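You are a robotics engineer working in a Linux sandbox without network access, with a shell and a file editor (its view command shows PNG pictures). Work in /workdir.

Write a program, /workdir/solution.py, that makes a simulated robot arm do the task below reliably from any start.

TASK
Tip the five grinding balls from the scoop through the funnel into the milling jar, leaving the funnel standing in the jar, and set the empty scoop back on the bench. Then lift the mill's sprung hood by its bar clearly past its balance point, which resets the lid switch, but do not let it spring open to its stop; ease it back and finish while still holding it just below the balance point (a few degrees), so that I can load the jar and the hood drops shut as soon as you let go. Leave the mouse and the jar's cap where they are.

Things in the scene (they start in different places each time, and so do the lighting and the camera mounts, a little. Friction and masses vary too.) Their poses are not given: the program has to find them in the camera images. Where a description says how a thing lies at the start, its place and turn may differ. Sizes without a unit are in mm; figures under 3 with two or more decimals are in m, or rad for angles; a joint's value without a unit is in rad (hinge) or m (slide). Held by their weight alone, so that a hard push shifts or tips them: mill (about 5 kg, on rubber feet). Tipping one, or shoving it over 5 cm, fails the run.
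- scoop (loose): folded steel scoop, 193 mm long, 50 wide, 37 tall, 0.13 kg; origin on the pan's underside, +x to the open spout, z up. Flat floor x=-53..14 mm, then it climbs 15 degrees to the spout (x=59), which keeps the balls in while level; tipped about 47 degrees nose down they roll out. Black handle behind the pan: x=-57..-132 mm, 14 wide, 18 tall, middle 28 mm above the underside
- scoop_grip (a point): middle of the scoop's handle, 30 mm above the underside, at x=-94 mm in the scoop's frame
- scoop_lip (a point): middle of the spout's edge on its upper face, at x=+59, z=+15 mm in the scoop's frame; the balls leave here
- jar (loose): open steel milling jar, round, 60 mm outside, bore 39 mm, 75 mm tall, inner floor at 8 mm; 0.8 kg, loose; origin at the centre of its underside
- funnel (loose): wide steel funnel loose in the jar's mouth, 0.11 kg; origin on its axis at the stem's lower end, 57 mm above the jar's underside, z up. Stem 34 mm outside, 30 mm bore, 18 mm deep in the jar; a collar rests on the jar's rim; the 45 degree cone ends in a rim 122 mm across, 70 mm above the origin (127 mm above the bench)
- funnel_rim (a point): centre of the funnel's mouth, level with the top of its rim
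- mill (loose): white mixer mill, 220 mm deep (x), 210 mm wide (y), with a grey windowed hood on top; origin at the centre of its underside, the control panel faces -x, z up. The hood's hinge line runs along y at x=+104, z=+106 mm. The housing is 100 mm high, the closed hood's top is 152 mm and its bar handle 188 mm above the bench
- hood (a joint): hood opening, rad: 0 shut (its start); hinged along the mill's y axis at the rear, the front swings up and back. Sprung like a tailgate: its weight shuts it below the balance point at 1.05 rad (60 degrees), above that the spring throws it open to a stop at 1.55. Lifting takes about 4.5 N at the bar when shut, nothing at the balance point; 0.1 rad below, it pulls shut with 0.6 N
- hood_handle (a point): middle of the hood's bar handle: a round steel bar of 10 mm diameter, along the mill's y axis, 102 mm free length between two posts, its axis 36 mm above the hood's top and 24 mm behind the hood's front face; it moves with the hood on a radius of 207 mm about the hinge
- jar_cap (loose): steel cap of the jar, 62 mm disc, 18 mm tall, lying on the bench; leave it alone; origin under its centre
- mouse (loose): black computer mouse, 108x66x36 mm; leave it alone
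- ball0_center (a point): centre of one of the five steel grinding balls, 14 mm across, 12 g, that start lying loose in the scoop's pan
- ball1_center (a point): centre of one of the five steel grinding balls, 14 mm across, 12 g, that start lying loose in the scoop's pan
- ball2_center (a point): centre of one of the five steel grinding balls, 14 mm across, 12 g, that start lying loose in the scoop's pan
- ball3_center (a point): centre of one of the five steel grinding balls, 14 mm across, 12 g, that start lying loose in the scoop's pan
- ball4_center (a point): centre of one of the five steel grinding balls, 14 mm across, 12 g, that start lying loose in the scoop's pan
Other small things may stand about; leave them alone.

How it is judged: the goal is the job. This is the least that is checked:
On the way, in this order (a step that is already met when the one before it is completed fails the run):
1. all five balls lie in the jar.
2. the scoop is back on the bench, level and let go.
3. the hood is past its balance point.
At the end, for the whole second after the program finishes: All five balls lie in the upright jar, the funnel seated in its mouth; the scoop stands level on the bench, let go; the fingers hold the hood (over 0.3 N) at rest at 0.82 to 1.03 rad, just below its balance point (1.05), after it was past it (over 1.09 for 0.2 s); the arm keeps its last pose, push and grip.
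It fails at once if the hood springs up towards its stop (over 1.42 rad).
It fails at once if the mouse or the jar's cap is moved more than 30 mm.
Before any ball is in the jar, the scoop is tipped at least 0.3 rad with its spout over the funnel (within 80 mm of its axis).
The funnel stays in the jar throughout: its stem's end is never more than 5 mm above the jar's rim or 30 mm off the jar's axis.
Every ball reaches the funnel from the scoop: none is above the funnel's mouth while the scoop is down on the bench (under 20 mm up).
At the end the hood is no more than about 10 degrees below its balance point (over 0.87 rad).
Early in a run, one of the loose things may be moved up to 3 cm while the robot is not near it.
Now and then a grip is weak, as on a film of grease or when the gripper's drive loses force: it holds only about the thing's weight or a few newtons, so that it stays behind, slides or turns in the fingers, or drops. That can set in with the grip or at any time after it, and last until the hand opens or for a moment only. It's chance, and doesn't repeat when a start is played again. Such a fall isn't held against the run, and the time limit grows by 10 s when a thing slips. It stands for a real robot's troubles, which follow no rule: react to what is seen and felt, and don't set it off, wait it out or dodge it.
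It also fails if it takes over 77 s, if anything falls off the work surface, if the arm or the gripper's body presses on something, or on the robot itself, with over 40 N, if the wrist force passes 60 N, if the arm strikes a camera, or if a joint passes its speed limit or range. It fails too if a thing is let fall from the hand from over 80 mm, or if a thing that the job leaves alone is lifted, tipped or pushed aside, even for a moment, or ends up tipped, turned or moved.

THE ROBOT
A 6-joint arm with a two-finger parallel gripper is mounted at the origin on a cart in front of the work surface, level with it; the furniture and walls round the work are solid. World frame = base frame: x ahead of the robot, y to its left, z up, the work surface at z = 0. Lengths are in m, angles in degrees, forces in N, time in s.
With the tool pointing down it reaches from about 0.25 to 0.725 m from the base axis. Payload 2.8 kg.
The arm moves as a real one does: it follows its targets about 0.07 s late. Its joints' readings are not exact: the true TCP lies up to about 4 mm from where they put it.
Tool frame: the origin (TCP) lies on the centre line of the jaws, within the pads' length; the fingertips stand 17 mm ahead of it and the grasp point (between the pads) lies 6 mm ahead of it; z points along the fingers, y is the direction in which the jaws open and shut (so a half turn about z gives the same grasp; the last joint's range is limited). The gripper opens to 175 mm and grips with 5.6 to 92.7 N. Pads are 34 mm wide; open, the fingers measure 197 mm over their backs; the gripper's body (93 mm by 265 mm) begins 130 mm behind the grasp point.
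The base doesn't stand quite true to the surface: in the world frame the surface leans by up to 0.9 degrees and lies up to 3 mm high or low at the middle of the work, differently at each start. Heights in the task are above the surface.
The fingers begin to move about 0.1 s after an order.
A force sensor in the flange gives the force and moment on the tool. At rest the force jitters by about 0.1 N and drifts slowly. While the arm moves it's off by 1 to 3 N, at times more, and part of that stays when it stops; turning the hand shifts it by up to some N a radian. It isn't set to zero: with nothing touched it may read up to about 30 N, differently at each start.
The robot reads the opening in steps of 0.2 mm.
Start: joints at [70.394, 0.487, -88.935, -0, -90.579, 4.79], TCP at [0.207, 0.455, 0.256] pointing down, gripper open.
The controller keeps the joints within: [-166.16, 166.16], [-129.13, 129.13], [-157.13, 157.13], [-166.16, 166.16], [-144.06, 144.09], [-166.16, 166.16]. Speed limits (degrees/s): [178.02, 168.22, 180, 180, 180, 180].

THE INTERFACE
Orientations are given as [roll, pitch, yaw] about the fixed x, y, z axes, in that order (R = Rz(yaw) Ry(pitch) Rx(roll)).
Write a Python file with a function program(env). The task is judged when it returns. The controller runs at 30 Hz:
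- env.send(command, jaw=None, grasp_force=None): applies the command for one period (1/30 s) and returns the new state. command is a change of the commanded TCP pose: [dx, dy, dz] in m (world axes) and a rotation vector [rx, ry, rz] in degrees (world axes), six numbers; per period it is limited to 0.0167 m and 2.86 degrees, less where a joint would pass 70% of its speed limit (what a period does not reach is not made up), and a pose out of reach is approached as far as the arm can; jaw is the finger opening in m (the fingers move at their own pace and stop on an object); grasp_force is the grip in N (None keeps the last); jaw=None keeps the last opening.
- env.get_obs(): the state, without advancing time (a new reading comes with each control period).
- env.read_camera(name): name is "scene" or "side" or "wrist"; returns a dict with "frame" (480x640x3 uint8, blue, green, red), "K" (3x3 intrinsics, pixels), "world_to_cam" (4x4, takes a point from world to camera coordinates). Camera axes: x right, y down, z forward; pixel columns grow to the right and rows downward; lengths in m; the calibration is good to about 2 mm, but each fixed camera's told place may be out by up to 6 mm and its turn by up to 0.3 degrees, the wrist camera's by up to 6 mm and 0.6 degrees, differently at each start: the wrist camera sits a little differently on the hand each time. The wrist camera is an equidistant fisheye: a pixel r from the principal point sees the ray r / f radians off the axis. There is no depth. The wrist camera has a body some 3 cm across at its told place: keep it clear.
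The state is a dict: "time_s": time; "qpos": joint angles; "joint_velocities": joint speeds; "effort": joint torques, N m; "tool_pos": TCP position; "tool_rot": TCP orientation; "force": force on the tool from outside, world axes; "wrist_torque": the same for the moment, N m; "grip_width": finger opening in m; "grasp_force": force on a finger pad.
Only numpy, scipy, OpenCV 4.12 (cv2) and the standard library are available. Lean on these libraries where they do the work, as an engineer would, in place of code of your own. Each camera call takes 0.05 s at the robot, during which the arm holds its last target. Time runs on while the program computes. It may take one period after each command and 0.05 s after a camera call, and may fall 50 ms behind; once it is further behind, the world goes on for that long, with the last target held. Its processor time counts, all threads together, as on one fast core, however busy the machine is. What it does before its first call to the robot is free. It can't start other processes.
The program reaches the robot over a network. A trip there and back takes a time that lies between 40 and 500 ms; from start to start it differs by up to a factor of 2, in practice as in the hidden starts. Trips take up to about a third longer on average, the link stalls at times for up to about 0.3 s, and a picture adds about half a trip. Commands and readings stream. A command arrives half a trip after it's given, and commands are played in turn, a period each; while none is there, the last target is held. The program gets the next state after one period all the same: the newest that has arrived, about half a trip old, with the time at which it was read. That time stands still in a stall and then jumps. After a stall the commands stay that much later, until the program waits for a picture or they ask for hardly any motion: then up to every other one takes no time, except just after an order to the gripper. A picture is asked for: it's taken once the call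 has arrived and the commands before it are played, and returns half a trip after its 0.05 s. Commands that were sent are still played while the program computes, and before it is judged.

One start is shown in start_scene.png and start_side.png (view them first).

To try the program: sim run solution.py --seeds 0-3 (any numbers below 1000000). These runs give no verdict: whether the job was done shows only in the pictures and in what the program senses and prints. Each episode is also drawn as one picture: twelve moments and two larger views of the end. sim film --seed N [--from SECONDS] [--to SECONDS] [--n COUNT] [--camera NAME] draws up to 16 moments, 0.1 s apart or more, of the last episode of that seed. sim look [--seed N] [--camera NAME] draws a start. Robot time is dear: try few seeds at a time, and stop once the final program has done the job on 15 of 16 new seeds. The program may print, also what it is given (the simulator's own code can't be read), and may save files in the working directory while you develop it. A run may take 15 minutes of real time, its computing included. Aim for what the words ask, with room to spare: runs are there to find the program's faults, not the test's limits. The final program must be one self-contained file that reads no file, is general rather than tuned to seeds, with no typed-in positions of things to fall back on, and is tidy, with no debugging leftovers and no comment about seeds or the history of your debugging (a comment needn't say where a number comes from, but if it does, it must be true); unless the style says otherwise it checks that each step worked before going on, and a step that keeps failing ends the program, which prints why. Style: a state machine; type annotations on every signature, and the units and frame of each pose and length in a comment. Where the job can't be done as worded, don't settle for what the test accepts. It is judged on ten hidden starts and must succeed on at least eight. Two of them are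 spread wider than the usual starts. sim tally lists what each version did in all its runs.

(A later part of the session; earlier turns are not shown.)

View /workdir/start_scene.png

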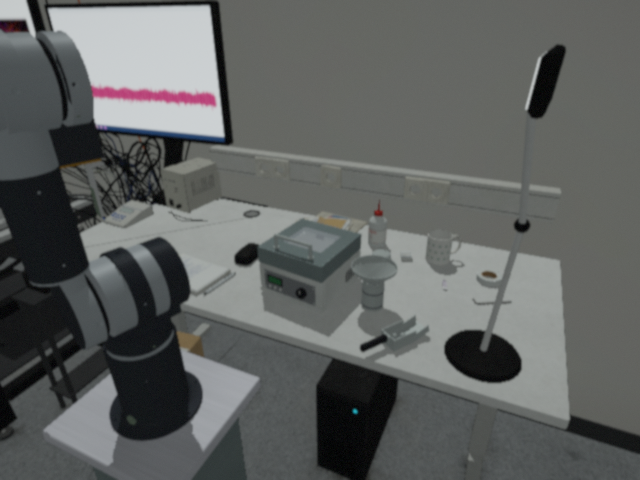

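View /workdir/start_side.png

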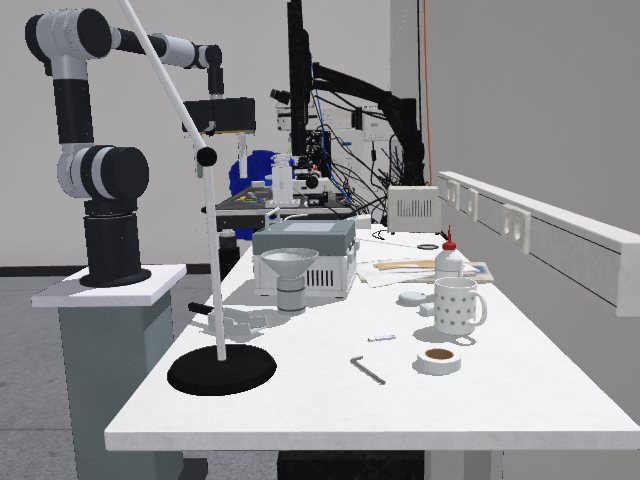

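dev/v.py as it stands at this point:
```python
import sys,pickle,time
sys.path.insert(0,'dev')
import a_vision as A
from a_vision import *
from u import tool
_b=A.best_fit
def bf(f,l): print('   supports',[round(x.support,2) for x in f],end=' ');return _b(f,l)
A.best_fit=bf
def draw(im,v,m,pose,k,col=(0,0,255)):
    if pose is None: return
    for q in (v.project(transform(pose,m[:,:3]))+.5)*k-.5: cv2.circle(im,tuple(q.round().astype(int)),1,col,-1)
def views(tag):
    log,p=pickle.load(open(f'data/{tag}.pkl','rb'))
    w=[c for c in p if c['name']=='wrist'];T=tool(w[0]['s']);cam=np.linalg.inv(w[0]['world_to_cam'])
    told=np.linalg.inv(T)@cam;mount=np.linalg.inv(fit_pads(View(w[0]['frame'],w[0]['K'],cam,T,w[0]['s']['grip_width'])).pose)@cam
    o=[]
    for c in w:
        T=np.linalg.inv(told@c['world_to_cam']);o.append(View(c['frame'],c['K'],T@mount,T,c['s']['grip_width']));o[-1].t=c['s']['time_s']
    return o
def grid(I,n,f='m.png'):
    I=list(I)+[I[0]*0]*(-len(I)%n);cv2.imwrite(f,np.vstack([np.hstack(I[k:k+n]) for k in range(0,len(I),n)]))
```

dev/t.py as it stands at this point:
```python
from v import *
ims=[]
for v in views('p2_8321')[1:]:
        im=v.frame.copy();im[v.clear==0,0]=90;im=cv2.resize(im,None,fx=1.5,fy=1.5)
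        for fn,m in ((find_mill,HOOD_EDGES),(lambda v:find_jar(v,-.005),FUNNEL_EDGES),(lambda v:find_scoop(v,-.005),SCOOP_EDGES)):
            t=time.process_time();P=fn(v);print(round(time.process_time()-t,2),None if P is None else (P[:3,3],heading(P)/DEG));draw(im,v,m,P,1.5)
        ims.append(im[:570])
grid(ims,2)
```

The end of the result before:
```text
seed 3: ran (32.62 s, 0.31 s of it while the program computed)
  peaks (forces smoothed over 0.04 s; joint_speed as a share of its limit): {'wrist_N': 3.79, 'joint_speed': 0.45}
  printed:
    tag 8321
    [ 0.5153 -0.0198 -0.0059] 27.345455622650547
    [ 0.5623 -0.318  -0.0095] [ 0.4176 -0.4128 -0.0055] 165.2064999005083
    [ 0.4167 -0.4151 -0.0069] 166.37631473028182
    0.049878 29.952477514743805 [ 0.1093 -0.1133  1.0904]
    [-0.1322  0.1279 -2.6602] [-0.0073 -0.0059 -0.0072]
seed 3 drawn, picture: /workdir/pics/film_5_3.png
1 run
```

```bash
cd /workdir; cp data/r_8321.pkl data/p2_8321.pkl; cat > dev/t.py <<'E'
from v import *
V=views('p2_8321');log,p=pickle.load(open('data/p2_8321.pkl','rb'))
print(len(V))
grid([cv2.resize(v.frame[:380,60:500],None,fx=1.4,fy=1.4,interpolation=cv2.INTER_CUBIC) for v in V[4:9]+[V[15],V[21]]+V[-2:]],3)
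I=[]
for c in p:
    if c['name']=='side':
        im=cv2.resize(c['frame'][190:310,250:380],None,fx=3,fy=3,interpolation=cv2.INTER_CUBIC);cv2.putText(im,'%.0f %.1f'%(np.arccos(-tool(c['s'])[2,2])/DEG,c['s']['time_s']),(5,25),0,.8,(0,0,255),2);I.append(im)
grid(I,5,'m2.png')
I=[]
for v in V[9:-2]:
    im=v.frame[180:400,180:380].copy();im=cv2.resize(im,None,fx=1.8,fy=1.8);cv2.putText(im,'%.0f'%(np.arccos(-v.tool[2,2])/DEG),(5,25),0,.8,(0,0,255),2);I.append(im)
grid(I,5,'m3.png')
E
python3 dev/t.py
```

View /workdir/m.png

View /workdir/m2.png

View /workdir/m3.png

```text
27
```

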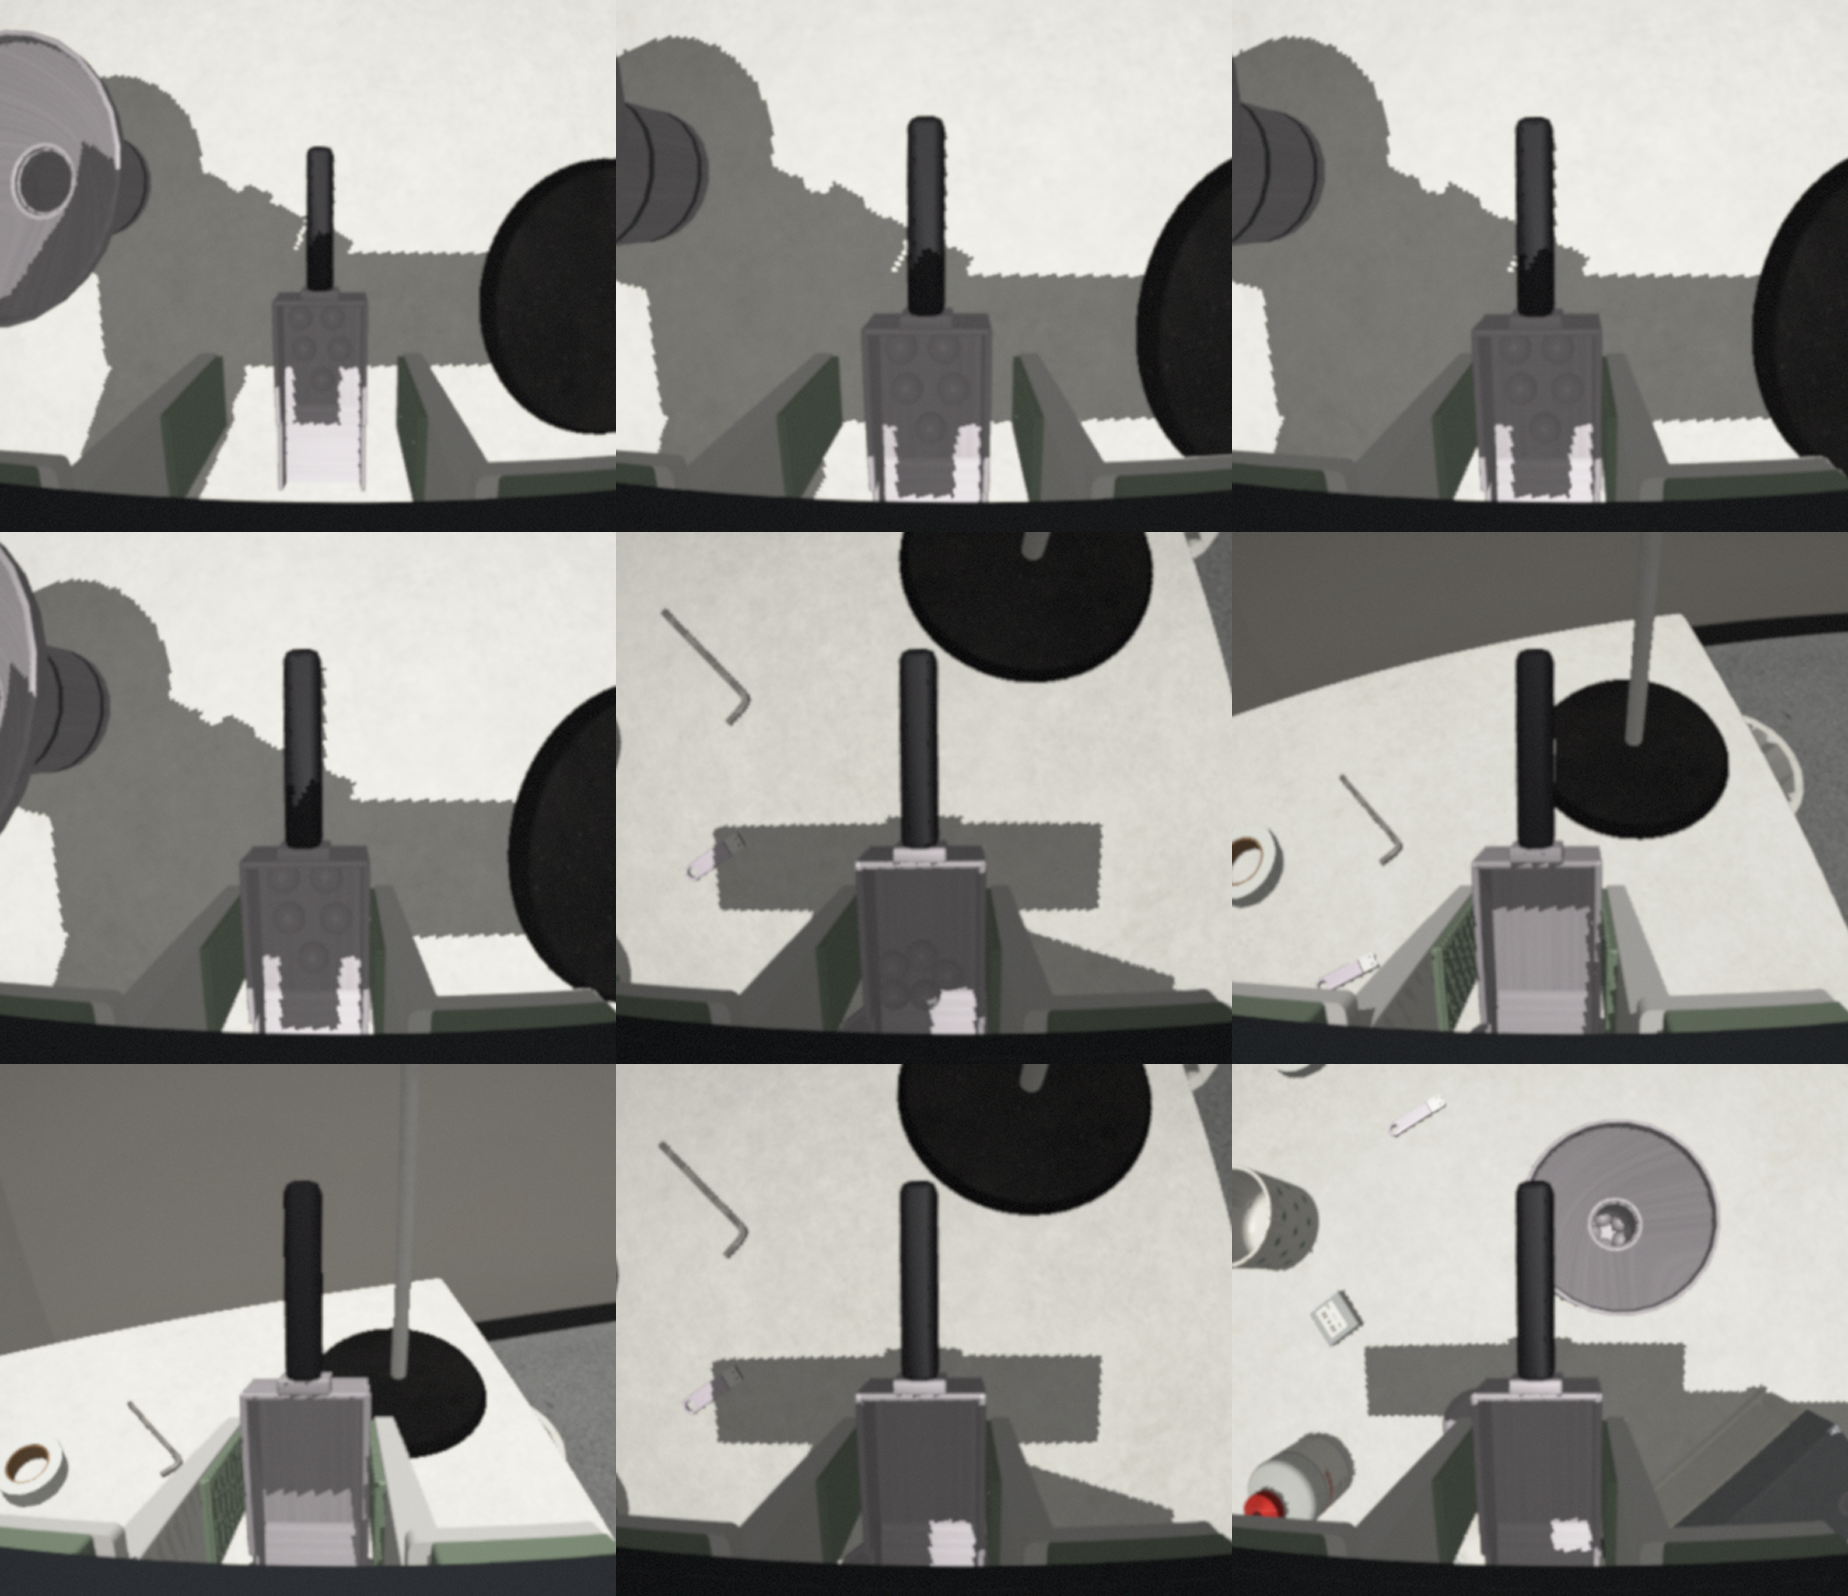

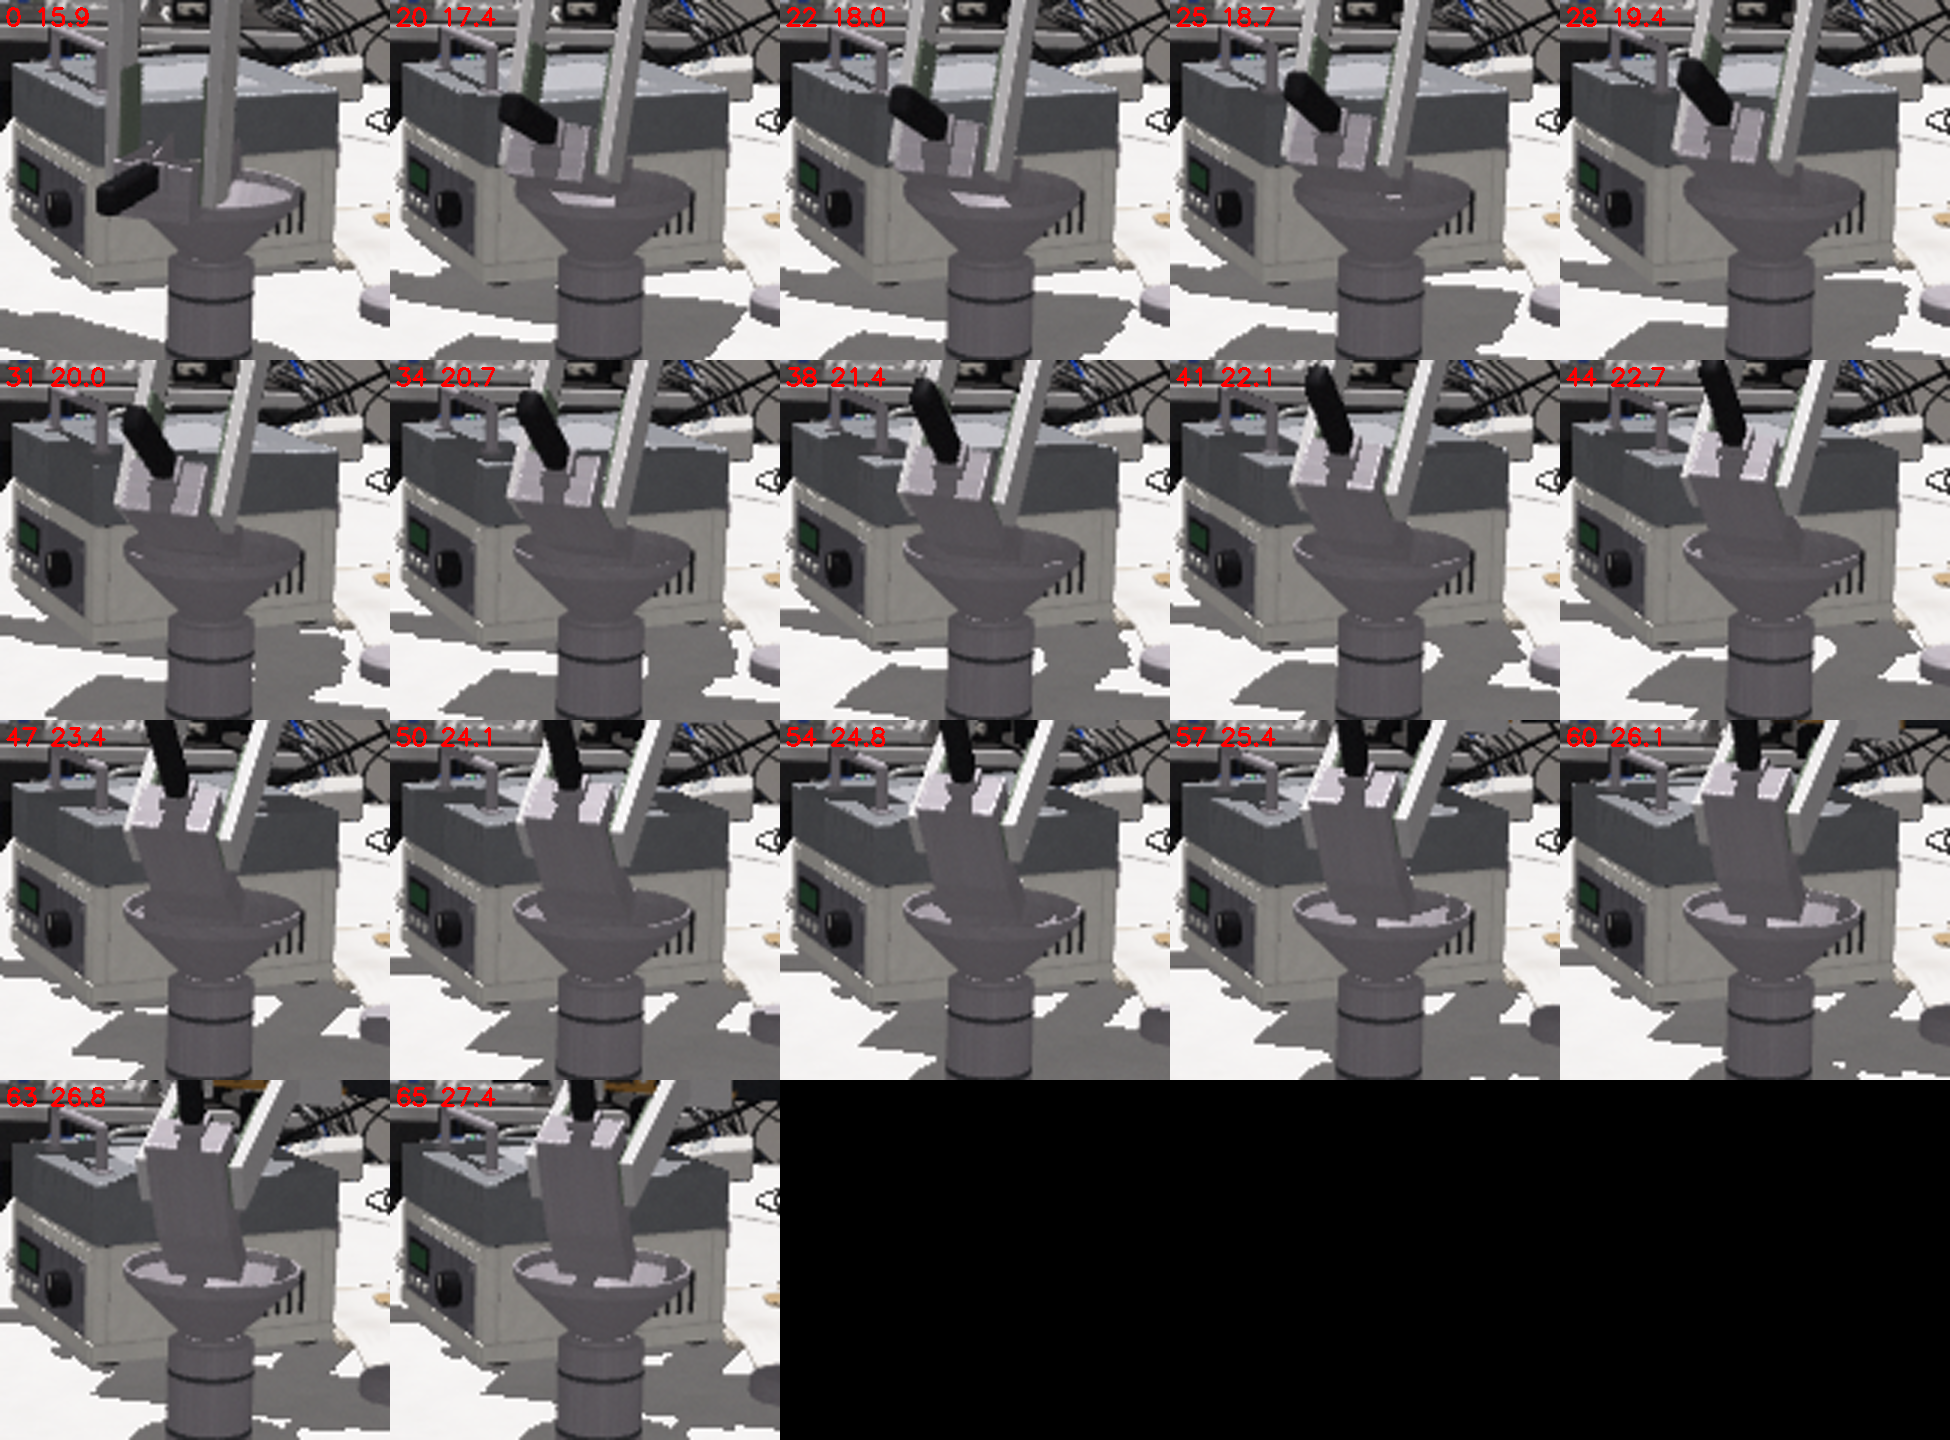

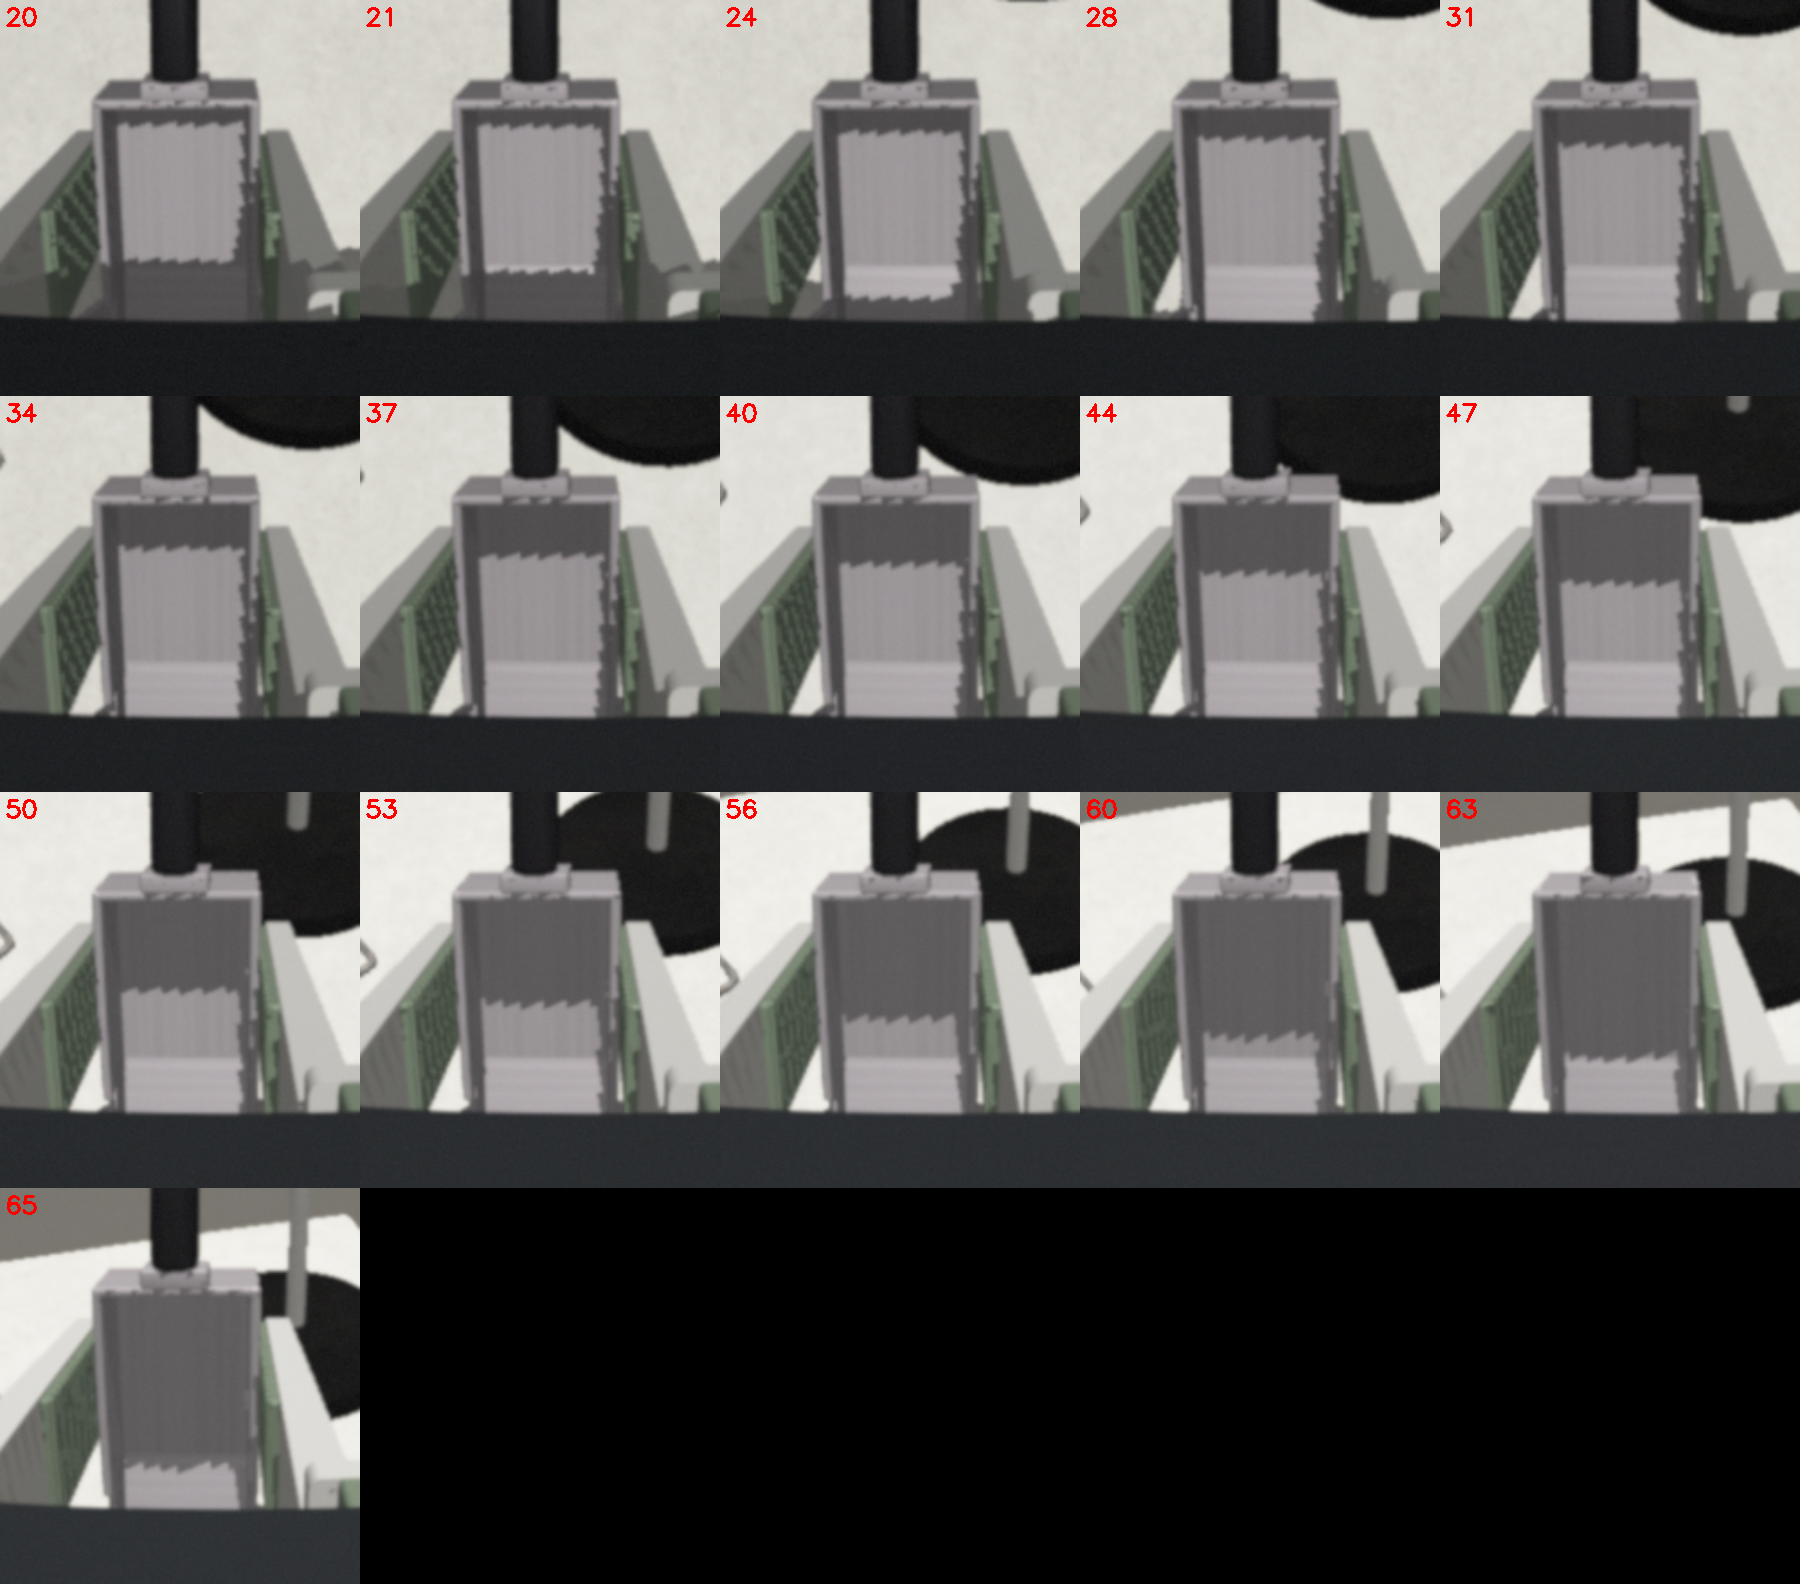

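```bash
cd /workdir; sim film --seed 3 --from 16.5 --to 24.5 --n 4 --camera scene; cat > dev/t.py <<'E'
from v import *
log,p=pickle.load(open('data/p2_8321.pkl','rb'))
for s in log[::6]:
    if 9<s['time_s']<31:
        T=tool(s);print('%.1f %.0f z%.3f'%(s['time_s'],np.arccos(-T[2,2])/DEG,T[2,3]),s['force'].round(1),(s['wrist_torque']@T[:3,:3]).round(3),round(s['grasp_force'],1))
E
python3 dev/t.py
```

```text
picture: /workdir/pics/part_0_3.png
9.1 0 z0.055 [ 8.7 -1.5  0.6] [-0.015  0.119 -0.021] 0.0
9.3 0 z0.043 [ 7.9 -2.1  1. ] [-0.013  0.125 -0.014] 0.0
9.5 0 z0.032 [ 8.5 -2.2  1. ] [-0.025  0.128 -0.019] 0.0
9.7 0 z0.022 [ 8.4 -2.2  0.4] [-0.012  0.128 -0.009] 0.0
9.9 0 z0.021 [ 8.4 -2.   0.7] [-0.018  0.124 -0.007] 0.0
10.2 0 z0.021 [ 8.4 -2.1  0.5] [-0.012  0.129 -0.011] 0.0
10.4 0 z0.021 [ 8.4 -1.6  0.5] [-0.019  0.12  -0.023] 0.0
10.6 0 z0.021 [ 7.9 -1.9  1.8] [ 0.054  0.117 -0.025] 30.0
10.8 0 z0.021 [ 8.3 -1.8  2. ] [-0.01   0.105 -0.015] 30.0
11.2 0 z0.021 [ 8.5 -1.9  2. ] [-0.019  0.084 -0.009] 30.0
11.4 0 z0.021 [ 8.3 -2.   1.7] [-0.012  0.087  0.001] 30.0
11.6 0 z0.025 [ 7.9 -1.3 -2.6] [ 0.02   0.092 -0.021] 29.9
11.8 0 z0.038 [ 8.3 -2.5 -1.5] [ 0.002  0.134 -0.005] 29.9
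12.0 0 z0.041 [ 8.5 -1.8 -2.3] [ 0.002  0.118 -0.013] 29.9
12.2 0 z0.041 [ 8.8 -2.1 -2.3] [ 0.004  0.129 -0.017] 29.9
12.4 0 z0.041 [ 8.5 -2.  -1.9] [-0.005  0.122 -0.018] 29.9
12.7 0 z0.041 [ 8.2 -1.9 -2.1] [-0.015  0.125 -0.026] 29.9
12.9 0 z0.043 [ 9.1 -1.2 -3.9] [-0.003  0.12  -0.022] 29.9
13.1 0 z0.068 [ 7.4 -0.9 -0.6] [ 0.028  0.031 -0.014] 29.9
13.3 0 z0.106 [ 6.9 -3.3 -2.2] [ 0.012  0.133 -0.019] 29.9
13.5 0 z0.146 [ 9.6 -0.  -2.3] [-0.009  0.125 -0.026] 29.9
13.7 0 z0.186 [ 7.4 -1.9 -1.9] [ 0.007  0.1   -0.031] 29.9
13.9 0 z0.218 [ 7.3 -2.5 -0.8] [-0.027  0.041 -0.047] 29.9
14.1 1 z0.225 [ 6.1 -1.4 -1.4] [ 0.038  0.086 -0.025] 29.9
14.3 0 z0.224 [ 8.5 -1.2 -1.6] [ 0.048  0.073 -0.047] 29.9
14.5 0 z0.223 [ 7.4 -1.7 -1.8] [ 0.055  0.078 -0.04 ] 29.9
14.7 0 z0.222 [ 6.1 -2.2 -1.3] [ 0.077  0.064 -0.047] 29.9
14.9 0 z0.221 [ 5.8 -3.3 -1.8] [ 0.107  0.036 -0.053] 29.9
15.1 0 z0.211 [ 7.3 -2.4  2.4] [ 0.152 -0.006 -0.04 ] 29.9
15.3 0 z0.180 [ 6.1 -3.6 -2.2] [ 0.065  0.014 -0.049] 29.9
15.5 0 z0.159 [ 7.3 -1.7 -2.8] [ 0.092  0.025 -0.051] 29.9
16.0 0 z0.156 [ 7.1 -2.9 -1.2] [ 0.092  0.039 -0.047] 29.9
16.2 0 z0.155 [ 7.1 -3.6 -1.5] [ 0.122  0.079 -0.072] 29.9
16.4 3 z0.156 [ 6.2 -3.6 -1.3] [ 0.126 -0.055 -0.055] 29.9
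16.6 9 z0.161 [ 6.1 -1.7 -1.4] [ 0.112 -0.395 -0.046] 29.9
16.8 15 z0.165 [ 7.1 -2.1 -1.9] [ 0.112 -0.612 -0.054] 29.9
17.0 19 z0.168 [ 6.6 -1.5 -1.6] [ 0.116 -0.882 -0.06 ] 29.9
17.5 20 z0.170 [ 6.9 -1.9 -0.8] [ 0.104 -0.814 -0.061] 30.0
17.7 20 z0.171 [ 6.9 -3.1 -0.7] [ 0.103 -0.784 -0.065] 30.0
18.1 22 z0.171 [ 6.4 -2.3 -1.1] [ 0.103 -0.935 -0.073] 30.0
18.3 23 z0.172 [ 7.5 -1.7 -0. ] [ 0.111 -0.946 -0.071] 30.0
18.8 25 z0.173 [ 6.9 -1.  -1.4] [ 0.106 -1.159 -0.069] 30.0
19.0 26 z0.174 [ 6.7 -2.1 -0.8] [ 0.092 -1.057 -0.065] 30.0
19.5 28 z0.175 [ 7.  -1.7 -1. ] [ 0.104 -1.266 -0.07 ] 30.0
19.7 29 z0.176 [ 7.1 -1.6 -0.2] [ 0.096 -1.186 -0.061] 30.0
20.1 31 z0.177 [ 6.5 -1.  -1.5] [ 0.077 -1.375 -0.079] 30.0
20.3 33 z0.178 [ 5.9 -1.8 -0.7] [ 0.072 -1.296 -0.068] 30.0
20.8 34 z0.179 [ 6.8 -1.4 -0.7] [ 0.094 -1.481 -0.073] 30.0
21.0 36 z0.179 [ 6.3 -1.3 -1.6] [ 0.101 -1.416 -0.067] 30.0
21.5 38 z0.181 [ 7.4 -1.4 -0.8] [ 0.137 -1.589 -0.07 ] 30.0
21.7 39 z0.183 [ 6.9 -1.6  0.1] [ 0.104 -1.511 -0.068] 30.0
22.2 41 z0.184 [ 7.  -1.8 -1.9] [ 0.117 -1.715 -0.065] 30.0
22.4 42 z0.186 [ 6.5 -1.3 -0.4] [ 0.108 -1.613 -0.077] 30.0
22.8 44 z0.187 [ 7.3 -1.5 -1.5] [ 0.108 -1.806 -0.086] 30.0
23.0 45 z0.189 [ 7.6 -1.8 -0.5] [ 0.118 -1.708 -0.079] 30.0
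23.5 47 z0.189 [ 7.4 -1.7 -1.5] [ 0.118 -1.898 -0.078] 30.0
23.7 49 z0.191 [ 6.6 -1.5 -0.5] [ 0.101 -1.799 -0.073] 30.0
24.2 50 z0.192 [ 7.  -1.2 -1.3] [ 0.123 -1.968 -0.075] 30.0
24.4 52 z0.194 [ 6.8 -1.  -0.1] [ 0.104 -1.885 -0.063] 30.0
24.9 54 z0.194 [ 7.2 -1.2 -1.5] [ 0.136 -2.065 -0.08 ] 30.0
25.1 55 z0.196 [ 6.9 -0.4  0. ] [ 0.1   -1.955 -0.074] 30.0
25.5 57 z0.196 [ 7.3 -1.8 -1.3] [ 0.113 -2.145 -0.085] 30.0
25.7 58 z0.198 [ 6.2 -1.6 -0. ] [ 0.094 -2.03  -0.084] 30.0
26.2 60 z0.198 [ 7.1 -1.1 -1. ] [ 0.134 -2.201 -0.082] 30.0
26.4 61 z0.200 [ 7.7 -1.8  0.1] [ 0.115 -2.083 -0.074] 30.0
26.9 63 z0.199 [ 7.1 -1.3 -1.1] [ 0.127 -2.248 -0.083] 30.0
27.1 64 z0.201 [ 7.1 -2.1 -0.6] [ 0.118 -2.181 -0.084] 30.0
27.5 65 z0.200 [ 6.5 -1.9 -0.7] [ 0.114 -2.163 -0.077] 30.0
27.7 65 z0.200 [ 6.9 -2.  -0.5] [ 0.116 -2.188 -0.07 ] 30.0
27.9 65 z0.200 [ 6.6 -2.  -0.5] [ 0.119 -2.183 -0.075] 30.0
28.1 65 z0.200 [ 7.2 -2.1 -0.4] [ 0.114 -2.168 -0.073] 30.0
28.3 62 z0.195 [6.8 1.  0.6] [ 0.171 -2.28  -0.089] 30.0
28.5 50 z0.188 [ 7.9 -0.7 -0.9] [ 0.13  -1.852 -0.069] 30.0
28.7 35 z0.180 [ 6.9 -1.9  0. ] [ 0.137 -1.324 -0.073] 30.0
28.9 20 z0.173 [ 6.5 -3.1 -0.8] [ 0.146 -0.749 -0.054] 30.0
29.1 6 z0.164 [ 6.7 -3.  -0.8] [ 0.116 -0.092 -0.072] 30.0
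29.3 1 z0.156 [ 6.6 -4.7 -0.8] [ 0.095  0.144 -0.068] 30.0
29.7 0 z0.156 [ 7.4 -1.9 -1.1] [ 0.113 -0.004 -0.05 ] 30.0
29.9 0 z0.156 [ 7.3 -3.9 -1. ] [ 0.101  0.165 -0.054] 30.0
30.1 0 z0.167 [ 6.2 -2.8 -2.5] [ 0.093  0.214 -0.064] 30.0
30.3 0 z0.189 [ 4.7 -3.6 -0.7] [ 0.119 -0.011 -0.068] 30.0
30.5 0 z0.213 [ 6.4 -4.  -3.3] [ 0.1    0.008 -0.061] 30.0
30.7 0 z0.237 [ 7.6 -1.5  0.1] [ 0.124 -0.117 -0.052] 30.0
30.9 0 z0.249 [ 8.4 -1.   0.1] [ 0.149 -0.199 -0.066] 30.0
```

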